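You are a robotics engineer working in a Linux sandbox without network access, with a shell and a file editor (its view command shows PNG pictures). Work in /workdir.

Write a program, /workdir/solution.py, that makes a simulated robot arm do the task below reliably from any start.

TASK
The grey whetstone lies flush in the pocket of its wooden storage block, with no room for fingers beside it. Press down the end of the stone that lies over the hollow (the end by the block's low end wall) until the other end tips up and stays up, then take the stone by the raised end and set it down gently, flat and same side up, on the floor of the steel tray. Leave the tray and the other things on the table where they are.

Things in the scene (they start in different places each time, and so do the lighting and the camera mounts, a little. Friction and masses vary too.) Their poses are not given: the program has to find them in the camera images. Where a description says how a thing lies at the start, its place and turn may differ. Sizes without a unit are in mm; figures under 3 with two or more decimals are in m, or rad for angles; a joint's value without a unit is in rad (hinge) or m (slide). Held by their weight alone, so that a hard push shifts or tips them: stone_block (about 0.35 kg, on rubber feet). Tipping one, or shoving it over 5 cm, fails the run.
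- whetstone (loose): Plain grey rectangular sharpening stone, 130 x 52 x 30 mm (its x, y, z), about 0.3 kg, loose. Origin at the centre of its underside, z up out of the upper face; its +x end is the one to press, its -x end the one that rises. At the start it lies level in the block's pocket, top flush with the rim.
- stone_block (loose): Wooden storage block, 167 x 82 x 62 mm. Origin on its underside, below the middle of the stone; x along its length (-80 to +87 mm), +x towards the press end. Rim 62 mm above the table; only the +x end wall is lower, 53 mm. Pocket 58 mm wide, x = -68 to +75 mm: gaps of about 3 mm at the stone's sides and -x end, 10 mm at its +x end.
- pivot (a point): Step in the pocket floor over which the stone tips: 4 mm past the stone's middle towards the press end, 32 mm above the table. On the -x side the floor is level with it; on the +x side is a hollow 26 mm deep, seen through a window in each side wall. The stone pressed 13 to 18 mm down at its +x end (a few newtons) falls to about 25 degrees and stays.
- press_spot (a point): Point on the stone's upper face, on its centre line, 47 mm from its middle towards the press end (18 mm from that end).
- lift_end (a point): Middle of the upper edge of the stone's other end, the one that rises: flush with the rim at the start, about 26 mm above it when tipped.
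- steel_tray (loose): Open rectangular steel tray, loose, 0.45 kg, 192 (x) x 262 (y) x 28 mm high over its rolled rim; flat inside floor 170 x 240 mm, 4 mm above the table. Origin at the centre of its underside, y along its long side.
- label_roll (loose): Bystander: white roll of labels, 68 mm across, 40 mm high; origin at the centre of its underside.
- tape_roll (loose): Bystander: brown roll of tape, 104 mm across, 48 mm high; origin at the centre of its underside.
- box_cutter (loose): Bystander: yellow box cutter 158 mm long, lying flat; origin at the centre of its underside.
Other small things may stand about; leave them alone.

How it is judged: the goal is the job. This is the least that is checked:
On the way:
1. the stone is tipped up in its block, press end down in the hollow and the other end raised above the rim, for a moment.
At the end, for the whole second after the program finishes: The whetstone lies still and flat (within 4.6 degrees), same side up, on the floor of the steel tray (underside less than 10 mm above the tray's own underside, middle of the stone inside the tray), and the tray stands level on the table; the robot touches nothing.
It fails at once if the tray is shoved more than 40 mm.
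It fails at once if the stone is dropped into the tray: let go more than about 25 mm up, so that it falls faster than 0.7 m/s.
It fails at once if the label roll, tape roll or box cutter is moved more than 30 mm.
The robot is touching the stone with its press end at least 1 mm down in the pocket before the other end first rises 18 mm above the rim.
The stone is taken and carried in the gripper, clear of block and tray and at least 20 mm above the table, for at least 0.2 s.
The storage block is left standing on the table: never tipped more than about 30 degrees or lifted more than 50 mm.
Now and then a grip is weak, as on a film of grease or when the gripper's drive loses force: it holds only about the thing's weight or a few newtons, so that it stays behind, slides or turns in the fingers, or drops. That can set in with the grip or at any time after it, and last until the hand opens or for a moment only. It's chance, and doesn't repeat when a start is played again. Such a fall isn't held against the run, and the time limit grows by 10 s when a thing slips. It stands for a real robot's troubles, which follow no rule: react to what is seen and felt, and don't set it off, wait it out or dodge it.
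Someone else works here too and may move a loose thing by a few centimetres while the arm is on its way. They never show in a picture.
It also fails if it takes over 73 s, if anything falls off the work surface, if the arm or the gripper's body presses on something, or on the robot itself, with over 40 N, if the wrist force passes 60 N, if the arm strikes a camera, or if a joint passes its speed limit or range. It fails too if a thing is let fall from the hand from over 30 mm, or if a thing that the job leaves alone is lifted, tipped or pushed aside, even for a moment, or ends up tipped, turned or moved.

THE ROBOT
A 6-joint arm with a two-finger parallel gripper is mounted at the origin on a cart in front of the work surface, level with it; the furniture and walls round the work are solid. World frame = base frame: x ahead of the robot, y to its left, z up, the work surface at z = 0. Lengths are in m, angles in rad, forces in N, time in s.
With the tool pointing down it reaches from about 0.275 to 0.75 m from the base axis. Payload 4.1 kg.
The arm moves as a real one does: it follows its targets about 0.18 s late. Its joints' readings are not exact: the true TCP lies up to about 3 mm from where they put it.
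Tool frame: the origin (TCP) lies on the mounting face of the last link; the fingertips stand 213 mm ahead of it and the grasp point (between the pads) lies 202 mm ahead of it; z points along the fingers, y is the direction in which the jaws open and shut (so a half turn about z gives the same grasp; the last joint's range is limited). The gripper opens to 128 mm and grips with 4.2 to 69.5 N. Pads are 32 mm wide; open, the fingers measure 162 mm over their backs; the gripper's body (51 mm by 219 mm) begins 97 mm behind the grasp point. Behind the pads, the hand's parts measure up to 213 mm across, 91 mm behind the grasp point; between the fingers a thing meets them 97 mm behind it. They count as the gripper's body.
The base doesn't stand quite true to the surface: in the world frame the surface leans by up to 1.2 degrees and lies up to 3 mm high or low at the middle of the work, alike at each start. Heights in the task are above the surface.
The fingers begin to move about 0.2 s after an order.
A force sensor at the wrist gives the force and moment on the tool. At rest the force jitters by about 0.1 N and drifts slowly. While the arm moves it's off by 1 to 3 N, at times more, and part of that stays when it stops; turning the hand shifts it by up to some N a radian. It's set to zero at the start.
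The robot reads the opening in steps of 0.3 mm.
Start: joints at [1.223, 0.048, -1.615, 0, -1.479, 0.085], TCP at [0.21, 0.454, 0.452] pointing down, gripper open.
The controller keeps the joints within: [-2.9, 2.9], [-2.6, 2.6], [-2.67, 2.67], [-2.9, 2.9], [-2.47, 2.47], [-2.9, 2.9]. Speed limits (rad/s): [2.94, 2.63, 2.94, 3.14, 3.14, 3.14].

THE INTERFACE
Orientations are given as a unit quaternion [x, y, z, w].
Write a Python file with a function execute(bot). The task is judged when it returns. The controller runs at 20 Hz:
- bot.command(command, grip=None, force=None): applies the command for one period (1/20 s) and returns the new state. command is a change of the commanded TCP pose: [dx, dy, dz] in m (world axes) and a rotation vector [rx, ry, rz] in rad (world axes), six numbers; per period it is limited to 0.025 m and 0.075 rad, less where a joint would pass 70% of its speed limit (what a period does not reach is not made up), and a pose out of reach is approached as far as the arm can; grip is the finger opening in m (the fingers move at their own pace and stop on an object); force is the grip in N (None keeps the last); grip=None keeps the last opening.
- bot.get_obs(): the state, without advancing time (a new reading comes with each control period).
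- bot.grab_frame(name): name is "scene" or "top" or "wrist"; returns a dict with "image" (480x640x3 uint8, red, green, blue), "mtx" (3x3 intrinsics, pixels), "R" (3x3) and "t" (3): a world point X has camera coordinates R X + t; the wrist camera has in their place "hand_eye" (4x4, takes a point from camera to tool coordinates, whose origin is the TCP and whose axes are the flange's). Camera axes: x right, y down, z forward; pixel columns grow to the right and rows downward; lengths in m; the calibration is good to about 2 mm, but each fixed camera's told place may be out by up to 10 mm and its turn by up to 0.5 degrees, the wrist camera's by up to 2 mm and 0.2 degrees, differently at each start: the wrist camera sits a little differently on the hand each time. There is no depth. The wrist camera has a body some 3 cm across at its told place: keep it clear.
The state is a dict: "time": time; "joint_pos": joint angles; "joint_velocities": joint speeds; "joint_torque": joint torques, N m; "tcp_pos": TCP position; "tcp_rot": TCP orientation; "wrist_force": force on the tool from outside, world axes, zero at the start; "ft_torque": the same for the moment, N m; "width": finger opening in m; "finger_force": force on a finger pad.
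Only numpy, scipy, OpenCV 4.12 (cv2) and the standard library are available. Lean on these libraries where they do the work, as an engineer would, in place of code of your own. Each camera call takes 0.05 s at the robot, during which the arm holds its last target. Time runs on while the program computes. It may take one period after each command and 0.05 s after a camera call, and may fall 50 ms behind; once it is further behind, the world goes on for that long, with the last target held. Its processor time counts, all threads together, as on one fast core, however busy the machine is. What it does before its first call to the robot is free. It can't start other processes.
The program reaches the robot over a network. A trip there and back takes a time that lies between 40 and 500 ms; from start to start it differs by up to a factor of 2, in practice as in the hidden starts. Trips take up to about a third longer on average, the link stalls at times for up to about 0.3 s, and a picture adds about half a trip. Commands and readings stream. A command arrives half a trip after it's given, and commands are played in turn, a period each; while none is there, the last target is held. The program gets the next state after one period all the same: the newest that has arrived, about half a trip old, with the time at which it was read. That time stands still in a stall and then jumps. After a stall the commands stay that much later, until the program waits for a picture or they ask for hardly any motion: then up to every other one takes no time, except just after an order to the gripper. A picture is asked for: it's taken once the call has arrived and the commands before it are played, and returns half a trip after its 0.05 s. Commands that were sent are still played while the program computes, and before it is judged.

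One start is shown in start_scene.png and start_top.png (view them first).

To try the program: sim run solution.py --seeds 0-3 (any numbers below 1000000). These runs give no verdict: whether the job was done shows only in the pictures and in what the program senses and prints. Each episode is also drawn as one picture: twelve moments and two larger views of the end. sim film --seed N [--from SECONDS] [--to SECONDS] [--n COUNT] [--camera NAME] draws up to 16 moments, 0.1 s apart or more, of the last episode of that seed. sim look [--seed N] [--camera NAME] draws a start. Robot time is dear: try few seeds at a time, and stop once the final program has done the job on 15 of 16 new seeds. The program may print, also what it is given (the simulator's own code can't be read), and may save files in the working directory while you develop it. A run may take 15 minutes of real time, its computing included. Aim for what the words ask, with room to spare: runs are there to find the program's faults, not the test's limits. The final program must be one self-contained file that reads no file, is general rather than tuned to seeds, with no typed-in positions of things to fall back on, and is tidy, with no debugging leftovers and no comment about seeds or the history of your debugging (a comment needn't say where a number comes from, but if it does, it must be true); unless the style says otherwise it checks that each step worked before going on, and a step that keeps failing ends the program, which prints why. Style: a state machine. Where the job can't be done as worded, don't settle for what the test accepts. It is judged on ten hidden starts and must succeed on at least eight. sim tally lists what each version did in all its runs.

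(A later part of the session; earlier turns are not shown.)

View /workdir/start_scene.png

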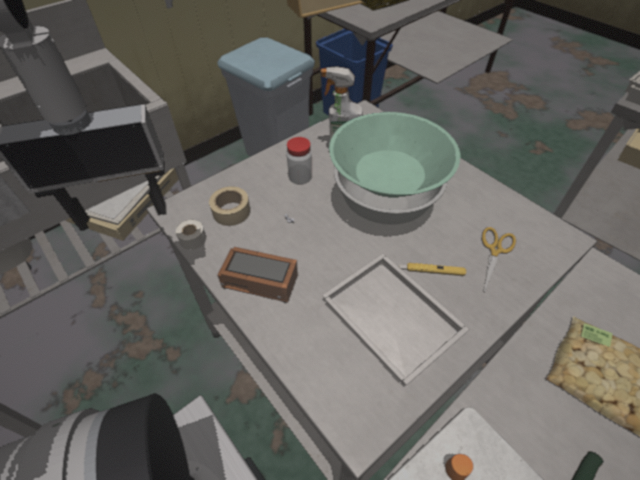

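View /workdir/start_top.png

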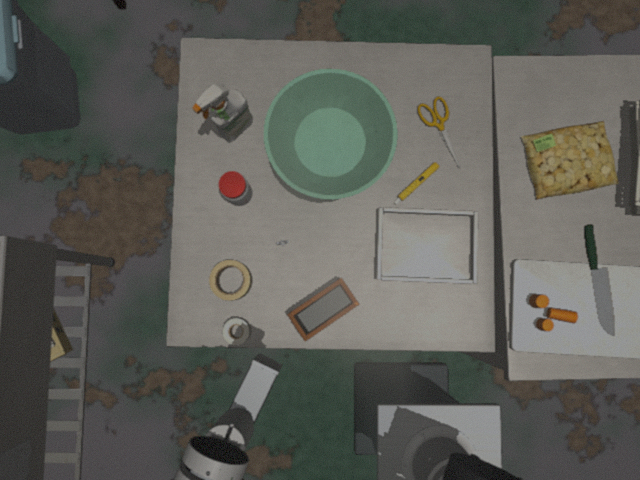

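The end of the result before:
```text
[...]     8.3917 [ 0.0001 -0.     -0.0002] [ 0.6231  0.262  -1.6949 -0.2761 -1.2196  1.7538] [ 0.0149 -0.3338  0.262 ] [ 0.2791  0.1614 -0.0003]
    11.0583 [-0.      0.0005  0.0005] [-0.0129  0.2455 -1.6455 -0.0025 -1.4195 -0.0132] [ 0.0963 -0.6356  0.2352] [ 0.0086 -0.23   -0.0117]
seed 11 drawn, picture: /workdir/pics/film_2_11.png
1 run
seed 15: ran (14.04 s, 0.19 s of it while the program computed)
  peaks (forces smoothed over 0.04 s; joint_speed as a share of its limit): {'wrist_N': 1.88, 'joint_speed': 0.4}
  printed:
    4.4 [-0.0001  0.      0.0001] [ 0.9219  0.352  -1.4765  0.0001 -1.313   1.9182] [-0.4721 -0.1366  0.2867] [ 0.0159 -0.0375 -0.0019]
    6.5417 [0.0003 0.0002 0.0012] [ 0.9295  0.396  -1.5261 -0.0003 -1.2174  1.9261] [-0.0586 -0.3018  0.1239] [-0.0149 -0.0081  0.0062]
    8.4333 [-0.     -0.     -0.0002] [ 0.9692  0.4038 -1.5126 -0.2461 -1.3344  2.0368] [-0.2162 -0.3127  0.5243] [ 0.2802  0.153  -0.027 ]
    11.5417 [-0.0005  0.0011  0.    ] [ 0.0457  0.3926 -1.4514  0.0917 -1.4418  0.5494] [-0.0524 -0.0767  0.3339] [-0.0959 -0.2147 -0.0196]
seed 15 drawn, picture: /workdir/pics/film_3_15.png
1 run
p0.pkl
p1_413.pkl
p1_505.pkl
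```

```bash
cd /workdir; cat > t1.py <<'E'
import cv2,numpy as np,pickle
from scipy.spatial.transform import Rotation as Rot
from scipy.optimize import least_squares
np.set_printoptions(precision=4,suppress=True,linewidth=160)
rows=[];Q=[];P=[];RR=[]
for fn in ('p1_505','p1_413'):
    L,FR,c,yaw,tr=pickle.load(open(f'd/{fn}.pkl','rb'))
    I=[f['image'][...,::-1] for tag,n,f,o in FR if tag!='start']
    rows+=[np.hstack([I[0],I[3],I[4]]),np.hstack([I[5],I[6],I[1]])]
    for p,R,o in L: Q.append(o['joint_pos']);P.append(o['tcp_pos']);RR.append(Rot.from_quat(o['tcp_rot']).as_matrix())
cv2.imwrite('m.png',np.vstack(rows))
Q,P,RR=map(np.array,(Q,P,RR))
def fk(x,q):
    E=lambda a,v:Rot.from_euler(a,v)
    R=E('z',q[:,0]); p=R.apply([x[0],x[6],x[1]]); R=R*E('y',q[:,1]); p=p+R.apply([0,0,x[2]]); R=R*E('y',-q[:,2]); p=p+R.apply([x[3],0,x[4]])
    R=R*E('z',q[:,3]); p=p+R.apply([0,x[7],0]); R=R*E('y',-q[:,4])*E('z',q[:,5]); p=p+R.apply([0,0,x[5]]); return p,R
r=least_squares(lambda x:(fk(x,Q)[0]-P).ravel(),[0,.3,.4,0,.4,.1,0,0]); print(r.x,np.abs(r.fun).max())
print((fk(r.x,Q)[1].inv()*Rot.from_matrix(RR)).as_rotvec()[::60])
for p,R,o in L[40:75]: print(round(o['time'],2),p,o['tcp_pos'],o['wrist_force'],o['ft_torque'])
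E
python3 t1.py
```

View /workdir/m.png

```text
[-0.      0.3175  0.3643 -0.      0.4827  0.1853  0.0174 -0.0598] 1.0249306958698412e-10
[[ 0.      0.      3.1416]
 [-0.     -0.     -3.1416]
 [-0.     -0.     -3.1416]
 [ 0.     -0.     -3.1416]
 [ 0.      0.      3.1416]
 [ 0.     -0.     -3.1416]
 [-0.     -0.      3.1416]]
2.64 [0.3504 0.448  0.3739] [0.3163 0.4494 0.3927] [-0.4054 -0.738   0.724 ] [ 0.0044 -0.0285 -0.0175]
2.69 [0.3543 0.4479 0.3718] [0.321  0.4492 0.3901] [-0.1611  0.8427  0.421 ] [ 0.0144 -0.0193  0.0034]
2.76 [0.3581 0.4477 0.3697] [0.3271 0.4489 0.3867] [-0.1496  1.1536 -0.0877] [ 0.0144 -0.0091  0.0025]
2.82 [0.3617 0.4476 0.3677] [0.3324 0.4487 0.3837] [-0.4096  0.3267 -1.0374] [ 0.0131 -0.0217 -0.0066]
2.86 [0.3652 0.4474 0.3658] [0.3361 0.4485 0.3817] [-0.392   0.1211 -0.1445] [ 0.0139 -0.0349  0.0098]
2.88 [0.3685 0.4473 0.3639] [0.3382 0.4485 0.3805] [-0.4275  0.1757 -0.364 ] [ 0.0017 -0.0275 -0.005 ]
2.97 [0.3716 0.4472 0.3622] [0.3453 0.4482 0.3765] [ 0.0779 -0.6688  0.8419] [ 0.01   -0.0339  0.0035]
3.0 [0.3745 0.447  0.3606] [0.3481 0.448  0.375 ] [ 0.402  -0.1725  1.0306] [-0.0064 -0.0284 -0.0063]
3.05 [0.3772 0.4469 0.3591] [0.3521 0.4479 0.3728] [ 0.3487 -0.6393  0.387 ] [ 0.0324 -0.0302 -0.0178]
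3.09 [0.3797 0.4468 0.3578] [0.3553 0.4477 0.371 ] [-0.2482 -0.4854  0.4247] [-0.0084 -0.014   0.0029]
3.14 [0.3819 0.4467 0.3565] [0.359  0.4476 0.3689] [ 0.3971 -0.2737 -0.2165] [ 0.0147 -0.0038 -0.0215]
3.22 [0.384  0.4466 0.3554] [0.3644 0.4473 0.3659] [-0.3176  0.5496 -0.1519] [ 0.0038 -0.013  -0.0048]
3.27 [0.3858 0.4466 0.3543] [0.3677 0.4472 0.3641] [-0.5682  0.0621  0.2176] [ 0.0014 -0.0369  0.0036]
3.3 [0.3874 0.4465 0.3535] [0.3698 0.4471 0.3629] [ 0.2357 -0.2336 -0.1981] [-0.0007 -0.0189 -0.0124]
3.35 [0.3888 0.4464 0.3527] [0.3728 0.447  0.3612] [-0.2735 -0.3284  0.7182] [ 0.0069 -0.0234 -0.029 ]
3.38 [0.3899 0.4464 0.3521] [0.3742 0.4469 0.3604] [-0.2888  0.2007  0.1391] [ 0.0103 -0.0236 -0.009 ]
3.39 [0.3907 0.4464 0.3516] [0.3752 0.4469 0.3599] [-0.2015 -0.1971  0.2814] [ 0.0077 -0.036  -0.0064]
3.39 [0.3914 0.4463 0.3513] [0.3752 0.4469 0.3599] [-0.2015 -0.1971  0.2814] [ 0.0077 -0.036  -0.0064]
3.55 [0.3917 0.4463 0.3511] [0.3828 0.4465 0.3556] [-0.8876  0.2306 -0.0343] [-0.0002 -0.0418 -0.0158]
3.6 [0.3919 0.4463 0.351 ] [0.3848 0.4465 0.3545] [-1.2714  0.6806 -0.2344] [ 0.0087 -0.0351 -0.0184]
3.65 [0.3919 0.4463 0.351 ] [0.3865 0.4464 0.3535] [-0.9509  0.6102  0.2277] [ 0.0013 -0.0569 -0.0168]
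3.72 [0.3919 0.4463 0.351 ] [0.388  0.4463 0.3526] [-1.2801  0.5163  0.5015] [-0.0106 -0.0231 -0.0167]
3.77 [0.3919 0.4463 0.351 ] [0.3888 0.4463 0.3522] [-0.6488  0.1007  0.0951] [-0.0099 -0.0346 -0.0121]
3.81 [0.3919 0.4463 0.351 ] [0.3894 0.4463 0.3519] [-0.7968  0.0236  0.0492] [ 0.0006 -0.0263 -0.0107]
3.85 [0.3919 0.4463 0.351 ] [0.3899 0.4463 0.3518] [-0.5729  0.0972 -0.2834] [ 0.0088 -0.0207 -0.0046]
3.91 [0.3919 0.4463 0.351 ] [0.3906 0.4463 0.3517] [-0.0793  0.011   0.2625] [ 0.013  -0.0146 -0.0114]
3.97 [0.3919 0.4463 0.351 ] [0.3912 0.4463 0.3516] [-0.2312 -0.0337  0.5294] [ 0.0044 -0.0239  0.0004]
4.02 [0.3919 0.4463 0.351 ] [0.3915 0.4464 0.3514] [-0.6689 -0.2632  0.5512] [ 0.0035 -0.0254 -0.0045]
4.04 [0.3919 0.4463 0.351 ] [0.3916 0.4464 0.3513] [-0.2344 -0.1795  0.3494] [ 0.0131 -0.0339 -0.0112]
4.09 [0.3919 0.4463 0.351 ] [0.3917 0.4464 0.3512] [-0.6666 -0.2851  0.0063] [ 0.0115 -0.0257 -0.0117]
4.16 [0.3919 0.4463 0.351 ] [0.3917 0.4464 0.3511] [-0.4542 -0.3466  0.1042] [ 0.0036 -0.0295  0.0006]
4.22 [0.3919 0.4463 0.351 ] [0.3917 0.4464 0.3511] [-0.5663 -0.206   0.1431] [ 0.0142 -0.0229 -0.006 ]
4.27 [0.3919 0.4463 0.351 ] [0.3917 0.4464 0.3511] [-0.6888 -0.2526  0.2204] [ 0.0075 -0.02   -0.0136]
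4.32 [0.3919 0.4463 0.351 ] [0.3917 0.4464 0.3511] [-0.5641 -0.1408 -0.0269] [ 0.0075 -0.0106 -0.0241]
4.36 [0.3919 0.4463 0.351 ] [0.3917 0.4463 0.3511] [-0.6815 -0.1791  0.    ] [ 0.0036 -0.0319 -0.0023]
```

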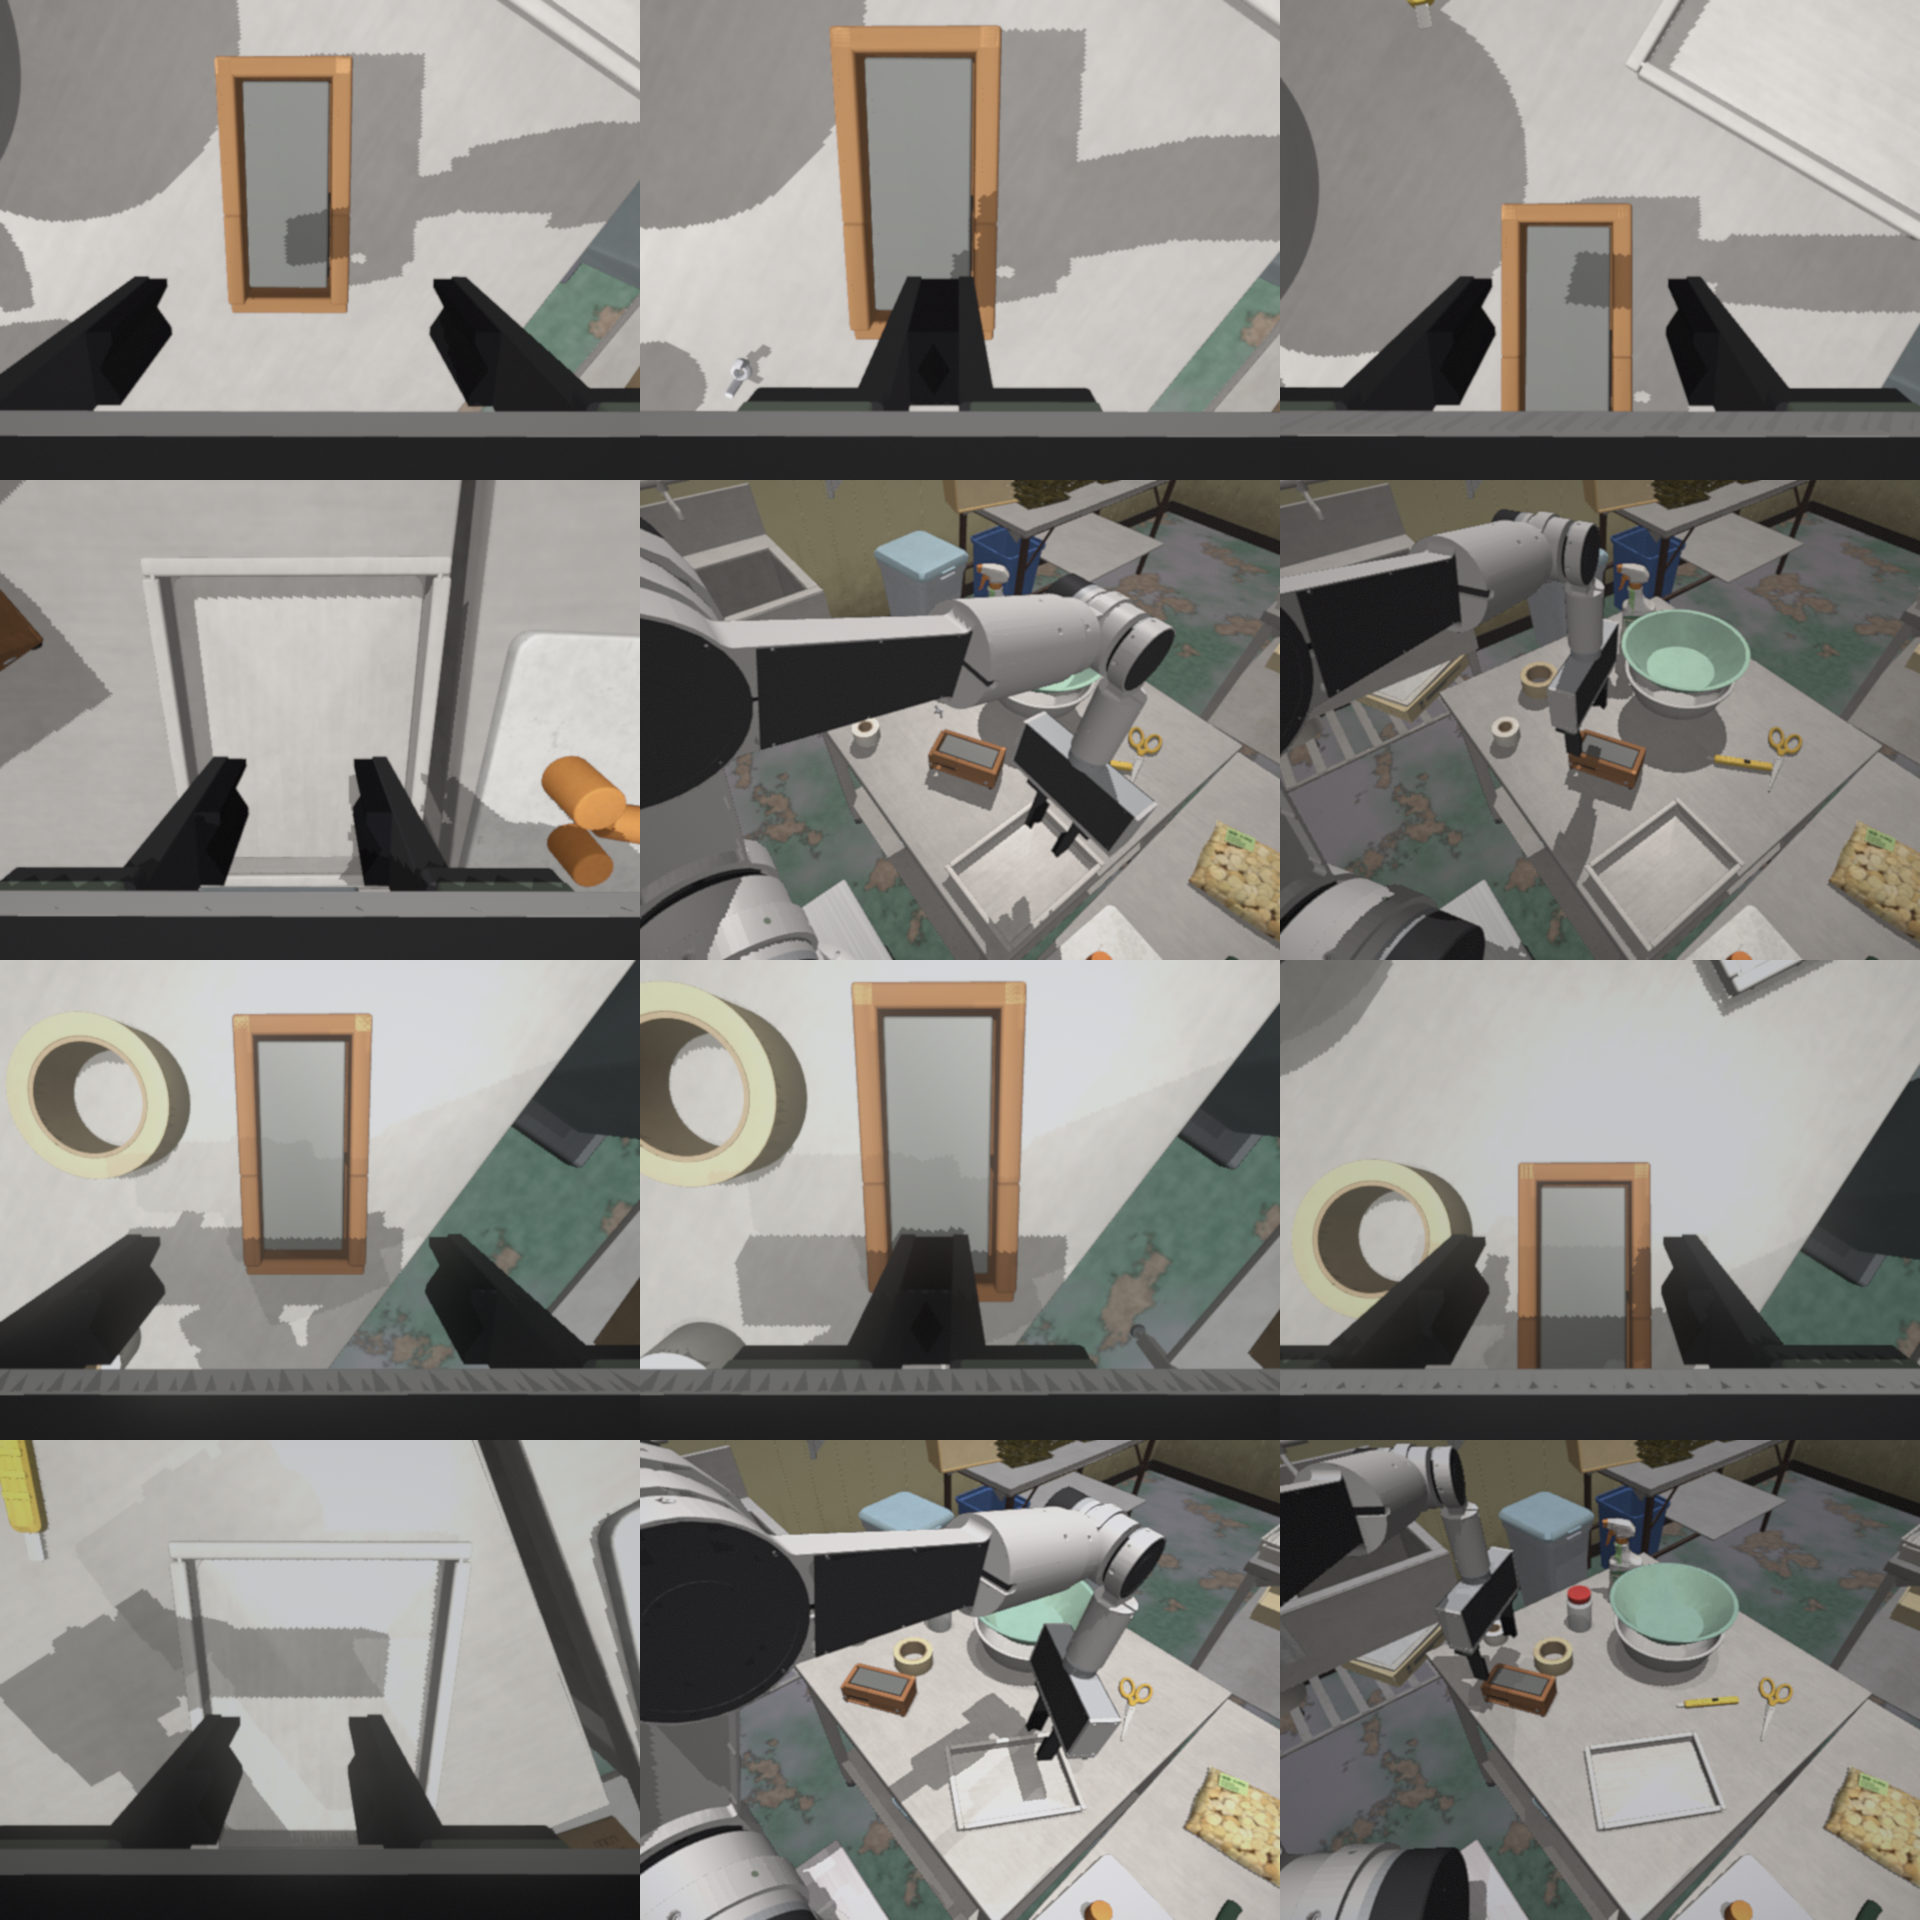

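```bash
cd /workdir; cat > part1.py <<'E'
"""Tip a whetstone up in its storage block, take it out and lay it in the steel tray.

Poses are 4x4 matrices in the world frame. The hand's pose has the tool's axes and its
origin midway between the fingertips. Lengths are in m, angles in rad, forces in N.
"""
import itertools
from collections import Counter

import cv2
import numpy as np
from scipy.spatial.transform import Rotation

cv2.setNumThreads(1)

# The things.
STONE = np.array([0.130, 0.052, 0.030])
BLOCK_X = (-0.080, 0.087)
BLOCK_HALF_WIDTH = 0.041
RIM = 0.062
LOW_WALL = 0.053
PIVOT = np.array([0.004, 0.0, 0.032])
TIP_ANGLE = np.radians(25)
TRAY_OUTER = np.array([0.096, 0.131])       # half sizes
TRAY_INNER = np.array([0.085, 0.120])
TRAY_RIM = 0.028
TRAY_FLOOR = 0.004
TALL = 0.22                                 # height assumed for bulky bystanders

# The robot.
PERIOD = 0.05
TOOL_LENGTH = 0.213
PAD_HALF = 0.016
FINGER_THICKNESS = 0.017
FULL_OPEN = 0.128
WRIST_BEHIND_TIPS = 0.398
WORK_CENTRE = np.array([0.5, 0.1, 0.0])     # middle of the area searched by the fixed cameras


# ---------------------------------------------------------------------------- geometry

def pose(xyz=(0, 0, 0), yaw=0.0, pitch=0.0):
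    matrix = np.eye(4)
    matrix[:3, :3] = Rotation.from_euler("ZY", [yaw, pitch]).as_matrix()
    matrix[:3, 3] = xyz
    return matrix


def hand_pose(xyz, yaw=0.0, lean=0.0):
    """Fingers down, camera on the side `yaw`, the hand's top leaning to that side by `lean`."""
    return pose(xyz, yaw, lean) @ np.diag([1.0, -1.0, -1.0, 1.0])


def apply(matrix, points):
    return np.asarray(points) @ matrix[:3, :3].T + matrix[:3, 3]


def inv(matrix):
    return np.linalg.inv(matrix)


def shifted(matrix, offset):
    return pose(offset) @ matrix


def raised(matrix, height):
    return shifted(matrix, (0, 0, height))


def yaw_of(matrix):
    return np.arctan2(matrix[1, 0], matrix[0, 0])


def tilt_of(matrix):
    return np.arccos(np.clip(abs(matrix[2, 2]), 0, 1))


def wrap(angle):
    return (angle + np.pi) % (2 * np.pi) - np.pi


def turn_between(a, b):
    """Rotation vector, in world axes, that turns pose a into pose b."""
    return Rotation.from_matrix(b[:3, :3] @ a[:3, :3].T).as_rotvec()


def gap(a, b):
    return np.linalg.norm(a[:3, 3] - b[:3, 3])


def grid(*axes):
    return np.array(list(itertools.product(*axes)), float)


def turned_about(point, pitch):
    return pose(point, pitch=pitch) @ pose(-np.asarray(point))


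STONE_CORNERS = grid((-0.5, 0.5), (-0.5, 0.5), (0, 1)) * STONE
LEVEL_IN_BLOCK = pose((0, 0, PIVOT[2]))
TIPPED_IN_BLOCK = turned_about(PIVOT, TIP_ANGLE) @ LEVEL_IN_BLOCK
HALF_TURN = pose(yaw=np.pi)


def hand_of(state):
    matrix = np.eye(4)
    matrix[:3, :3] = Rotation.from_quat(state["tcp_rot"]).as_matrix()
    matrix[:3, 3] = state["tcp_pos"] + TOOL_LENGTH * matrix[:3, 2]
    return matrix


# ------------------------------------------------------------------------------ vision

class View:
    """One picture, with its camera's pose and a mask of the pixels the hand leaves free."""

    def __init__(self, frame, state):
        self.mtx = np.asarray(frame["mtx"])
        image = cv2.GaussianBlur(np.asarray(frame["image"], np.float32), (0, 0), 0.7)
        self.log = cv2.log(image + 12)
        self.free = np.ones(image.shape[:2], np.uint8)
        if "hand_eye" in frame:
            self.hand = hand_of(state)
            self.to_camera = inv(self.hand @ pose((0, 0, -TOOL_LENGTH)) @ frame["hand_eye"])
            self._mask_hand(state["width"])
        else:
            self.to_camera = np.eye(4)
            self.to_camera[:3, :3], self.to_camera[:3, 3] = frame["R"], frame["t"]
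        self.eye = inv(self.to_camera)[:3, 3]

    def _mask_hand(self, width):
        parts = [grid((-0.03, 0.028), (-0.11, 0.11), (-0.108,))]
        for side in (-1, 1):
            inner = width / 2
            tip = grid((-PAD_HALF, PAD_HALF), (inner, inner + FINGER_THICKNESS + 0.002), (0.001,))
            root = grid((-0.02, 0.02), (inner, inner + 0.024), (-0.1,))
            slide = grid((-0.02, 0.02), (inner, inner + 0.06), (-0.09,))
            parts += [np.vstack([tip, root]) * (1, side, 1), slide * (1, side, 1)]
        for part in parts:
            pixels = self.project(apply(self.hand, part)).astype(np.int32)
            cv2.fillConvexPoly(self.free, cv2.convexHull(pixels), 0)

    def project(self, points):
        rays = apply(self.to_camera, points) @ self.mtx.T
        return rays[..., :2] / np.maximum(rays[..., 2:], 1e-3)

    def sees(self, pixels):
        cols, rows = np.round(pixels).astype(int).T
        height, width = self.free.shape
        inside = (cols > 2) & (cols < width - 3) & (rows > 2) & (rows < height - 3)
        return inside & (self.free[rows.clip(0, height - 1), cols.clip(0, width - 1)] > 0)

    def colours(self, pixels):
        """Log colours at an (n, m, 2) array of pixels."""
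        return cv2.remap(self.log, pixels.astype(np.float32), None, cv2.INTER_LINEAR,
                         borderMode=cv2.BORDER_REPLICATE)

    def plan(self, image, plane, reach, step):
        """`image` resampled on a square of the pose `plane`: columns along x, rows along y."""
        half = int(reach / step)
        to_plane = np.array([[step, 0, -half * step], [0, step, -half * step], [0, 0, 0], [0, 0, 1]])
        homography = self.mtx @ (self.to_camera @ plane @ to_plane)[:3]
        return cv2.warpPerspective(image, homography, (2 * half + 1,) * 2,
                                   flags=cv2.INTER_LINEAR | cv2.WARP_INVERSE_MAP,
                                   borderMode=cv2.BORDER_REPLICATE)

    def redness(self):
        return self.log[..., 0] - self.log[..., 1]

    def brightness(self):
        return np.ascontiguousarray(self.log[..., 1])


def plan_point(plane, picture, step, col, row):
    half = picture.shape[0] // 2
    return apply(plane, ((col - half) * step, (row - half) * step, 0))


def spot_block(view, centre, reach):
    """Rough pose of the block, up to a half turn: the wood-coloured outline of its size."""
    step, plane = 0.002, pose((*centre[:2], RIM))
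    red = view.plan(view.redness(), plane, reach, step)
    wood = (red - np.median(red) > 0.2).astype(np.uint8)
    wood = cv2.morphologyEx(wood, cv2.MORPH_CLOSE, np.ones((3, 3), np.uint8))
    best, least = None, 0.05
    for outline in cv2.findContours(wood, cv2.RETR_LIST, cv2.CHAIN_APPROX_SIMPLE)[0]:
        middle, (length, width), degrees = cv2.minAreaRect(outline)
        if length < width:
            length, width, degrees = width, length, degrees + 90
        error = abs(length * step - np.ptp(BLOCK_X)) + abs(width * step - 2 * BLOCK_HALF_WIDTH)
        if error < least:
            place = plan_point(plane, red, step, *middle) - (0, 0, RIM)
            best, least = pose(place, np.radians(degrees)), error
    return best


def spot_rectangles(view, centre, reach, yaws, step, outlines, full_contrast):
    """Best place at each yaw for a rectangle with edges at the half sizes `outlines`.

    Returns (score, pose) pairs, best first. The score is the geometric mean over the four
    sides of their contrast; parts out of sight count as weak edges.
    """
    grey, free = view.brightness(), view.free.copy()
    free[[0, -1]] = free[:, [0, -1]] = 0
    free = cv2.erode(free, np.ones((7, 7), np.uint8))
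    border = int(np.max(outlines) / step) + 2
    found = []
    for yaw in yaws:
        plane = pose(centre, yaw)
        picture = view.plan(grey, plane, reach + border * step, step)
        hidden = view.plan(free, plane, reach + border * step, step) == 0
        score = 1.0
        for axis in (0, 1):
            run = int(np.min(outlines, axis=0)[1 - axis] / step / 2) | 1
            slope = cv2.Sobel(picture, cv2.CV_32F, 1 - axis, axis, scale=1 / 8)
            slope[hidden] = 0
            edge = np.abs(cv2.blur(slope, (1, run) if axis == 0 else (run, 1)))
            edge = np.minimum(edge / full_contrast, 1)
            edge[hidden] = 0.3
            edge = cv2.blur(edge, (1, 3 * run) if axis == 0 else (3 * run, 1))
            for side in (-1, 1):
                shifts = [side * round(half[axis] / step) for half in outlines]
                score = score * sum(np.roll(edge, s, 1 - axis) for s in shifts) / len(shifts)
        score = score[border:-border, border:-border]
        _, top, _, where = cv2.minMaxLoc(score)
        found.append((max(top, 0) ** 0.25, pose(plan_point(plane, score, step, *where), yaw)))
    return sorted(found, key=lambda pair: -pair[0])


def spot_trays(view, centre, reach, yaws, step):
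    """Scored tray poses near `centre`, a point on the table."""
    rim = TRAY_RIM - 0.002
    found = spot_rectangles(view, np.add(centre, (0, 0, rim)), reach, yaws, step,
                            (TRAY_OUTER, TRAY_INNER), 0.04)
    return [(score, raised(place, -rim)) for score, place in found]


def spot_tray_near(view, tray, reach, turn):
    yaws = yaw_of(tray) + np.radians(np.arange(-turn, turn + 1, 2))
    return spot_trays(view, tray[:3, 3], reach, yaws, 0.002)[0]


class Bulk:
    """Where bulky coloured things stand on the table, as seen from above."""
    STEP = 0.005

    def __init__(self, view):
        chroma = view.log - view.log.mean(axis=2, keepdims=True)
        disc = cv2.getStructuringElement(cv2.MORPH_ELLIPSE, (21, 21))
        taken = False
        for height in (TALL / 2, TALL):
            picture = view.plan(chroma, pose(WORK_CENTRE + (0, 0, height)), 0.65, self.STEP)
            middle = len(picture) // 2
            table = np.median(picture[middle - 30:middle + 30, middle - 30:middle + 30], axis=(0, 1))
            coloured = (np.linalg.norm(picture - table, axis=2) > 0.08).astype(np.uint8)
            _, labels = cv2.connectedComponents(cv2.morphologyEx(coloured, cv2.MORPH_OPEN, disc))
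            floor = np.r_[0, labels[0], labels[-1], labels[:, 0], labels[:, -1]]
            taken = taken | ~np.isin(labels, floor)
        self.distance = cv2.distanceTransform((~taken).astype(np.uint8), cv2.DIST_L2, 5) * self.STEP

    def clearance(self, points):
        size = len(self.distance)
        cells = np.round((points[:, :2] - WORK_CENTRE[:2]) / self.STEP).astype(int) + size // 2
        cols, rows = cells.clip(0, size - 1).T
        aside = np.minimum(self.distance[rows, cols], 1.0)
        return np.hypot(aside, np.maximum(points[:, 2] - TALL, 0)).min()


def edge_samples(start, end, outward, spacing=0.004):
    """Rows of (point, direction along the edge, direction out of the face)."""
    start, end = np.asarray(start, float), np.asarray(end, float)
    length = np.linalg.norm(end - start)
    shares = np.linspace(0.003 / length, 1 - 0.003 / length, int(length / spacing))
    rest = np.tile(np.r_[(end - start) / length, outward], (len(shares), 1))
    return np.hstack([start + np.outer(shares, end - start), rest])


def stone_faces():
    """(middle, normal, edge samples) of each of the stone's faces but its underside."""
    faces = []
    for axis, sign in ((2, 1), (0, -1), (0, 1), (1, -1), (1, 1)):
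        normal = sign * np.eye(3)[axis]
        middle = (normal / 2 + (0, 0, 0.5)) * STONE
        edges = []
        for along, across in itertools.permutations(np.delete(np.eye(3), axis, 0)):
            for outward in (across, -across):
                mid, half = middle + outward * STONE / 2, along * STONE / 2
                edges.append(edge_samples(mid - half, mid + half, outward))
        faces.append((middle, normal, np.vstack(edges)))
    return faces


STONE_FACES = stone_faces()
BLOCK_EDGES = np.vstack(
    [edge_samples((BLOCK_X[0], y, RIM), (0.07, y, RIM), (0, np.sign(y), 0), 0.006)
     for y in (-BLOCK_HALF_WIDTH, BLOCK_HALF_WIDTH)]
    + [edge_samples((x, -0.036, z), (x, 0.036, z), (np.sign(x), 0, 0))
       for x, z in zip(BLOCK_X, (RIM, LOW_WALL))])


def profiles(view, place, samples, radius):
    """The samples in sight, their image normals, and the colours along those normals."""
    points = apply(place, samples[:, :3])
    pixels = view.project(points)
    along, out = (view.project(points + 1e-3 * samples[:, k:k + 3] @ place[:3, :3].T) - pixels
                  for k in (3, 6))
    along /= np.linalg.norm(along, axis=1, keepdims=True) + 1e-9
    normal = along[:, ::-1] * (1, -1)
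    normal *= np.where((normal * out).sum(axis=1) < 0, -1, 1)[:, None]
    seen = view.sees(pixels + 2 * normal) & view.sees(pixels - 2 * normal)
    if not seen.any():
        return None
    pixels, along, normal = pixels[seen], along[seen], normal[seen]
    lines = pixels[:, None] + np.arange(-radius - 3, radius + 4)[:, None] * normal[:, None]
    colours = sum(view.colours(lines + k * along[:, None]) for k in (-2, 0, 2)) / 3
    return samples[seen, :3], normal, colours


def pick_edges(contrast, merit, radius):
    """Offset in pixels and contrast of the most fitting contrast peak on each profile."""
    left, mid, right = contrast[:, :-2], contrast[:, 1:-1], contrast[:, 2:]
    offsets = np.arange(-radius, radius + 1)
    merit = merit * np.sqrt(np.clip(mid, 0, 0.4)) * np.exp(-0.5 * (offsets / radius) ** 2)
    merit = merit * ((mid >= left) & (mid > right))
    rows, cols = np.arange(len(mid)), merit.argmax(axis=1)
    left, mid, right = left[rows, cols], mid[rows, cols], right[rows, cols]
    fraction = 0.5 * (right - left) / np.maximum(2 * mid - left - right, 1e-6)
    return offsets[cols] + fraction.clip(-0.5, 0.5), mid * (merit[rows, cols] > 0)


def match_block(view, place, radius):
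    """Image edges for the block's upper outline, where no side wall shows beyond it."""
    eye = apply(inv(place), view.eye)
    outline = ((eye - BLOCK_EDGES[:, :3]) * BLOCK_EDGES[:, 6:]).sum(axis=1) < 0.004
    found = profiles(view, place, BLOCK_EDGES[outline], radius)
    if found is None:
        return []
    points, normal, colours = found
    red = colours[..., 0] - colours[..., 2]
    offset, contrast = pick_edges(red[:, 1:-3] - red[:, 3:-1], 1.0, radius)
    return [(points, normal, offset, contrast > 0.08)]


def match_stone(view, place, radius, block):
    """Image edges round each face in sight, favouring those with the face's colour inside."""
    eye = apply(inv(place), view.eye)
    matches = []
    for middle, facing, samples in STONE_FACES:
        if (eye - middle) @ facing < 0.2 * np.linalg.norm(eye - middle):
            continue
        if not facing[2]:
            local = apply(inv(block) @ place, samples[:, :3])
            sunk = (abs(local[:, :2]) < (BLOCK_X[1], BLOCK_HALF_WIDTH)).all(axis=1) & (local[:, 2] < RIM + 0.002)
            samples = samples[~sunk]
        found = profiles(view, place, samples, radius) if len(samples) > 5 else None
        if found is None:
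            continue
        points, normal, colours = found
        inner = view.project(apply(place, middle + 0.6 * (points - middle)))
        face = np.median(view.colours(inner[None])[0], axis=0)
        inside = colours[:, 1:-5]
        shade = (inside - face).mean(axis=2)
        tint = np.ptp(inside, axis=2)
        merit = (0.25 + np.exp(-(shade / 0.15) ** 2)) / (1 + (tint / 0.2) ** 4)
        change = np.linalg.norm(colours[:, 3:-1] - colours[:, 1:-3], axis=2)
        offset, contrast = pick_edges(change, merit, radius)
        grey = tint[np.arange(len(offset)), (np.round(offset).astype(int) + radius).clip(0, 2 * radius)] < 0.3
        matches.append((points, normal, offset, (contrast > 0.03) & grey))
    return matches


def fit_pose(view, match, guess, leeway, radii):
    """Move a model onto its image edges. Returns the pose and the share of edge confirmed.

    `leeway` is how far the guess may be out: three shifts and three turns in its own axes.
    """
    place, moved, quality = guess, np.zeros(6), 0.0
    prior = np.diag(1 / np.square(leeway))
    for radius in radii:
        matches = match(view, place, radius)
        if sum(len(part[0]) for part in matches) < 20:
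            return guess, 0.0
        points, normal, offset, valid = (np.concatenate(part) for part in zip(*matches))
        to_camera = view.to_camera @ place
        seen = apply(to_camera, points)
        scaled = normal * np.diag(view.mtx)[:2] / seen[:, 2:]
        slope = np.c_[scaled, -(scaled * seen[:, :2]).sum(axis=1) / seen[:, 2]] @ to_camera[:3, :3]
        jacobian = np.c_[slope, np.cross(points, slope)]
        step = np.zeros(6)
        for scale in (radius, radius / 2, radius / 4, radius / 4):
            weight = valid / (1 + ((offset - jacobian @ step) / scale) ** 2) ** 2 / max(scale, 1.5) ** 2
            weighted = jacobian.T * weight
            step = np.linalg.solve(weighted @ jacobian + prior, weighted @ offset - prior @ moved)
        moved += step
        change = pose(step[:3])
        change[:3, :3] = Rotation.from_rotvec(step[3:]).as_matrix()
        place = place @ change
        quality = np.mean(valid & (abs(offset - jacobian @ step) < 1.0))
    return place, quality


WIDE, NARROW = (14, 10, 6, 4, 3), (6, 4, 3, 3)      # search radii, pixels


def fit_block(view, guess):
    return fit_pose(view, match_block, guess, (0.02, 0.02, 0.005, 0.005, 0.005, 0.1), WIDE)


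def fit_stone(view, guess, block, leeway, radii):
    return fit_pose(view, lambda v, p, r: match_stone(v, p, r, block), guess, leeway, radii)
E
cat > dbg.py <<'E'
def draw(v,img,stone=None,block=None,tray=None,mask=True):
    im=np.ascontiguousarray(img[...,::-1]).copy()
    if mask: cv2.drawContours(im,cv2.findContours(v.free,cv2.RETR_LIST,cv2.CHAIN_APPROX_NONE)[0],-1,(255,0,255),1)
    def pts(P,c):
        for u in v.project(P):
            if abs(u).max()<2000: cv2.circle(im,(int(u[0]*16),int(u[1]*16)),12,c,-1,cv2.LINE_AA,4)
    if stone is not None:
        e=apply(inv(stone),v.eye)
        for m,n,s in STONE_FACES:
            if (e-m)@n>0: pts(apply(stone,s[:,:3]),(0,0,255))
    if block is not None: pts(apply(block,BLOCK_EDGES[:,:3]),(255,0,0))
    if tray is not None:
        for h in (TRAY_OUTER,TRAY_INNER):
            cv2.polylines(im,[v.project(apply(tray,np.array([[1,1,1],[1,-1,1],[-1,-1,1],[-1,1,1]])*[*h,.026])).round().astype(np.int32)],True,(0,160,0))
    return im
def desc(T): return f"{(T[:3,3]*1000).round(1)} ypr {Rotation.from_matrix(T[:3,:3]).as_euler('ZYX',degrees=True).round(1)}"
E
cat > t2.py <<'E'
exec(open('part1.py').read()); exec(open('dbg.py').read())
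import pickle,time
np.set_printoptions(suppress=True)
I=[]
for fn in ('p1_505','p1_413'):
    L,FR,c,yaw,tr=pickle.load(open(f'd/{fn}.pkl','rb'))
    V={(t,n):(View(f,o),f['image']) for t,n,f,o in FR}
    top=V['start','top'][0]; b0=spot_block(top,WORK_CENTRE,.55); print('top',desc(b0))
    t=time.time(); B=Bulk(top); print('bulk',time.time()-t,(B.distance==0).sum(),B.clearance(np.array([[.6,.3,.1]])))
    b=spot_block(V['view','wrist'][0],b0[:3,3],.15); print(desc(b))
    if np.cos(yaw_of(b))>0:b=b@HALF_TURN
    for tag in ('view','hover','tilt'):
        v,img=V[tag,'wrist']
        for flip in (HALF_TURN,np.eye(4)):
            t=time.time()
            bb,q=fit_block(v,b@flip); s,qs=fit_stone(v,bb@LEVEL_IN_BLOCK,bb,(.005,.003,.005,.01,.01,.03),WIDE)
            print(tag,desc(bb),round(q,2),'| stone',desc(s),round(qs,2),'rel',desc(inv(bb)@s),round(time.time()-t,3))
        print('  tipped q',fit_stone(v,bb@TIPPED_IN_BLOCK,bb,(.003,.003,.001,.01,.02,.03),WIDE)[1])
        I.append(draw(v,img,s,bb))
    t=time.time();r=spot_trays(top,WORK_CENTRE,.35,np.radians(np.arange(0,180,3)),.003); print('tray',r[0][0],desc(r[0][1]),time.time()-t)
    for k in (('start','scene'),('tray','wrist'),('tray','scene')):
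        t=time.time();s,T=spot_tray_near(V[k][0],r[0][1],.06,20);print(k,s,desc(T),time.time()-t)
        if k[1]=='wrist': I.append(draw(*V[k],tray=T))
cv2.imwrite('m.png',np.vstack([np.hstack(I[i:i+2]) for i in (0,2,4,6)]))
E
python3 t2.py
```

View /workdir/m.png

```text
top [505.2 224.9   0. ] ypr [121.   0.   0.]
bulk 0.02551555633544922 6083 0.03999999910593033
[515.9 227.1   0. ] ypr [121.   0.   0.]
view [514.4 230.3  -4.6] ypr [-59.1  -0.    0. ] 0.99 | stone [516.6 225.2  32.4] ypr [-59.4   0.2  -0. ] 1.0 rel [ 5.5 -0.8 37. ] ypr [-0.3  0.2 -0.1] 0.018
view [516.6 226.2  -1.6] ypr [121.   -0.1   0. ] 1.0 | stone [516.5 225.2  32.5] ypr [120.6  -0.3   0.1] 1.0 rel [-0.8  0.6 34.1] ypr [-0.4 -0.2  0.1] 0.016
  tipped q 0.48695652173913045
hover [514.4 230.   -2.3] ypr [-59.1   0.   -0. ] 1.0 | stone [517.  224.8  30.8] ypr [-59.5   0.2   0. ] 1.0 rel [ 5.8 -0.5 33. ] ypr [-0.4  0.2  0. ] 0.016
hover [517.  225.7  -2.2] ypr [120.9  -0.    0. ] 1.0 | stone [517.  224.8  30.7] ypr [120.5  -0.2  -0. ] 1.0 rel [-0.8  0.5 32.9] ypr [-0.4 -0.1 -0. ] 0.016
  tipped q 0.3804347826086957
tilt [513.2 230.6  -3.4] ypr [-59.   0.  -0.] 1.0 | stone [516.3 224.4  30.8] ypr [-59.5   0.1   0. ] 1.0 rel [ 6.8 -0.5 34.3] ypr [-0.5  0.1  0. ] 0.015
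tilt [516.4 225.4  -3.3] ypr [121.  -0.   0.] 1.0 | stone [516.3 224.4  30.8] ypr [120.5  -0.   -0. ] 1.0 rel [-0.8  0.5 34.2] ypr [-0.5 -0.  -0. ] 0.014
  tipped q 0.4878048780487805
tray 1.0 [434. -50.   0.] ypr [90.  0.  0.] 0.3367958068847656
('start', 'scene') 0.9078122635390918 [438. -52.   0.] ypr [90.  0.  0.] 0.050652265548706055
('tray', 'wrist') 0.6280361090011024 [446. -46.   0.] ypr [90.  0.  0.] 0.05764412879943848
('tray', 'scene') 0.898844286550608 [440. -52.   0.] ypr [90.  0.  0.] 0.05365920066833496
top [413.6 412.4   0. ] ypr [122.8   0.    0. ]
bulk 0.023618459701538086 5338 0.054999999701976776
[414.8 409.7   0. ] ypr [123.4   0.    0. ]
view [413.3 411.8  -0.7] ypr [-57.   0.  -0.] 0.99 | stone [416.4 408.2  35.3] ypr [-57.2   0.3  -0.1] 1.0 rel [ 4.8  0.7 36.1] ypr [-0.2  0.3 -0.1] 0.017
view [415.7 407.8   2.5] ypr [123.   -0.1   0. ] 1.0 | stone [416.4 408.2  35.5] ypr [122.8  -0.3   0.1] 1.0 rel [-0.  -0.8 32.9] ypr [-0.2 -0.2  0.1] 0.016
  tipped q 0.48717948717948717
hover [413.4 411.2   1.1] ypr [-57.    0.1  -0. ] 0.98 | stone [416.8 407.5  34. ] ypr [-57.2   0.2  -0. ] 1.0 rel [ 4.9  0.8 32.9] ypr [-0.2  0.2 -0. ] 0.016
hover [416.1 407.    1.1] ypr [123.   -0.1   0. ] 1.0 | stone [416.9 407.5  34. ] ypr [122.8  -0.2   0. ] 1.0 rel [-0.  -0.8 32.9] ypr [-0.2 -0.1  0. ] 0.015
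  tipped q 0.3917525773195876
tilt [412.1 412.5  -0.5] ypr [-57.1   0.   -0. ] 1.0 | stone [416.1 407.9  33.3] ypr [-57.3   0.1  -0. ] 1.0 rel [ 6.   0.8 33.8] ypr [-0.3  0.1 -0. ] 0.014
tilt [415.4 407.4  -0.4] ypr [122.9  -0.    0. ] 1.0 | stone [416.1 407.9  33.3] ypr [122.7  -0.    0. ] 1.0 rel [ 0.1 -0.8 33.7] ypr [-0.2 -0.   0. ] 0.013
  tipped q 0.3717948717948718
tray 0.9266546516936041 [496.8  46.4   0. ] ypr [60.  0.  0.] 0.35599803924560547
('start', 'scene') 0.913918137427811 [486.4  22.3   0. ] ypr [58.  0.  0.] 0.05195784568786621
('tray', 'wrist') 0.5548594523625806 [498.7  33.8   0. ] ypr [60.  0.  0.] 0.0614776611328125
('tray', 'scene') 0.840939040205595 [485.5  22.9   0. ] ypr [60.  0.  0.] 0.046628475189208984
```

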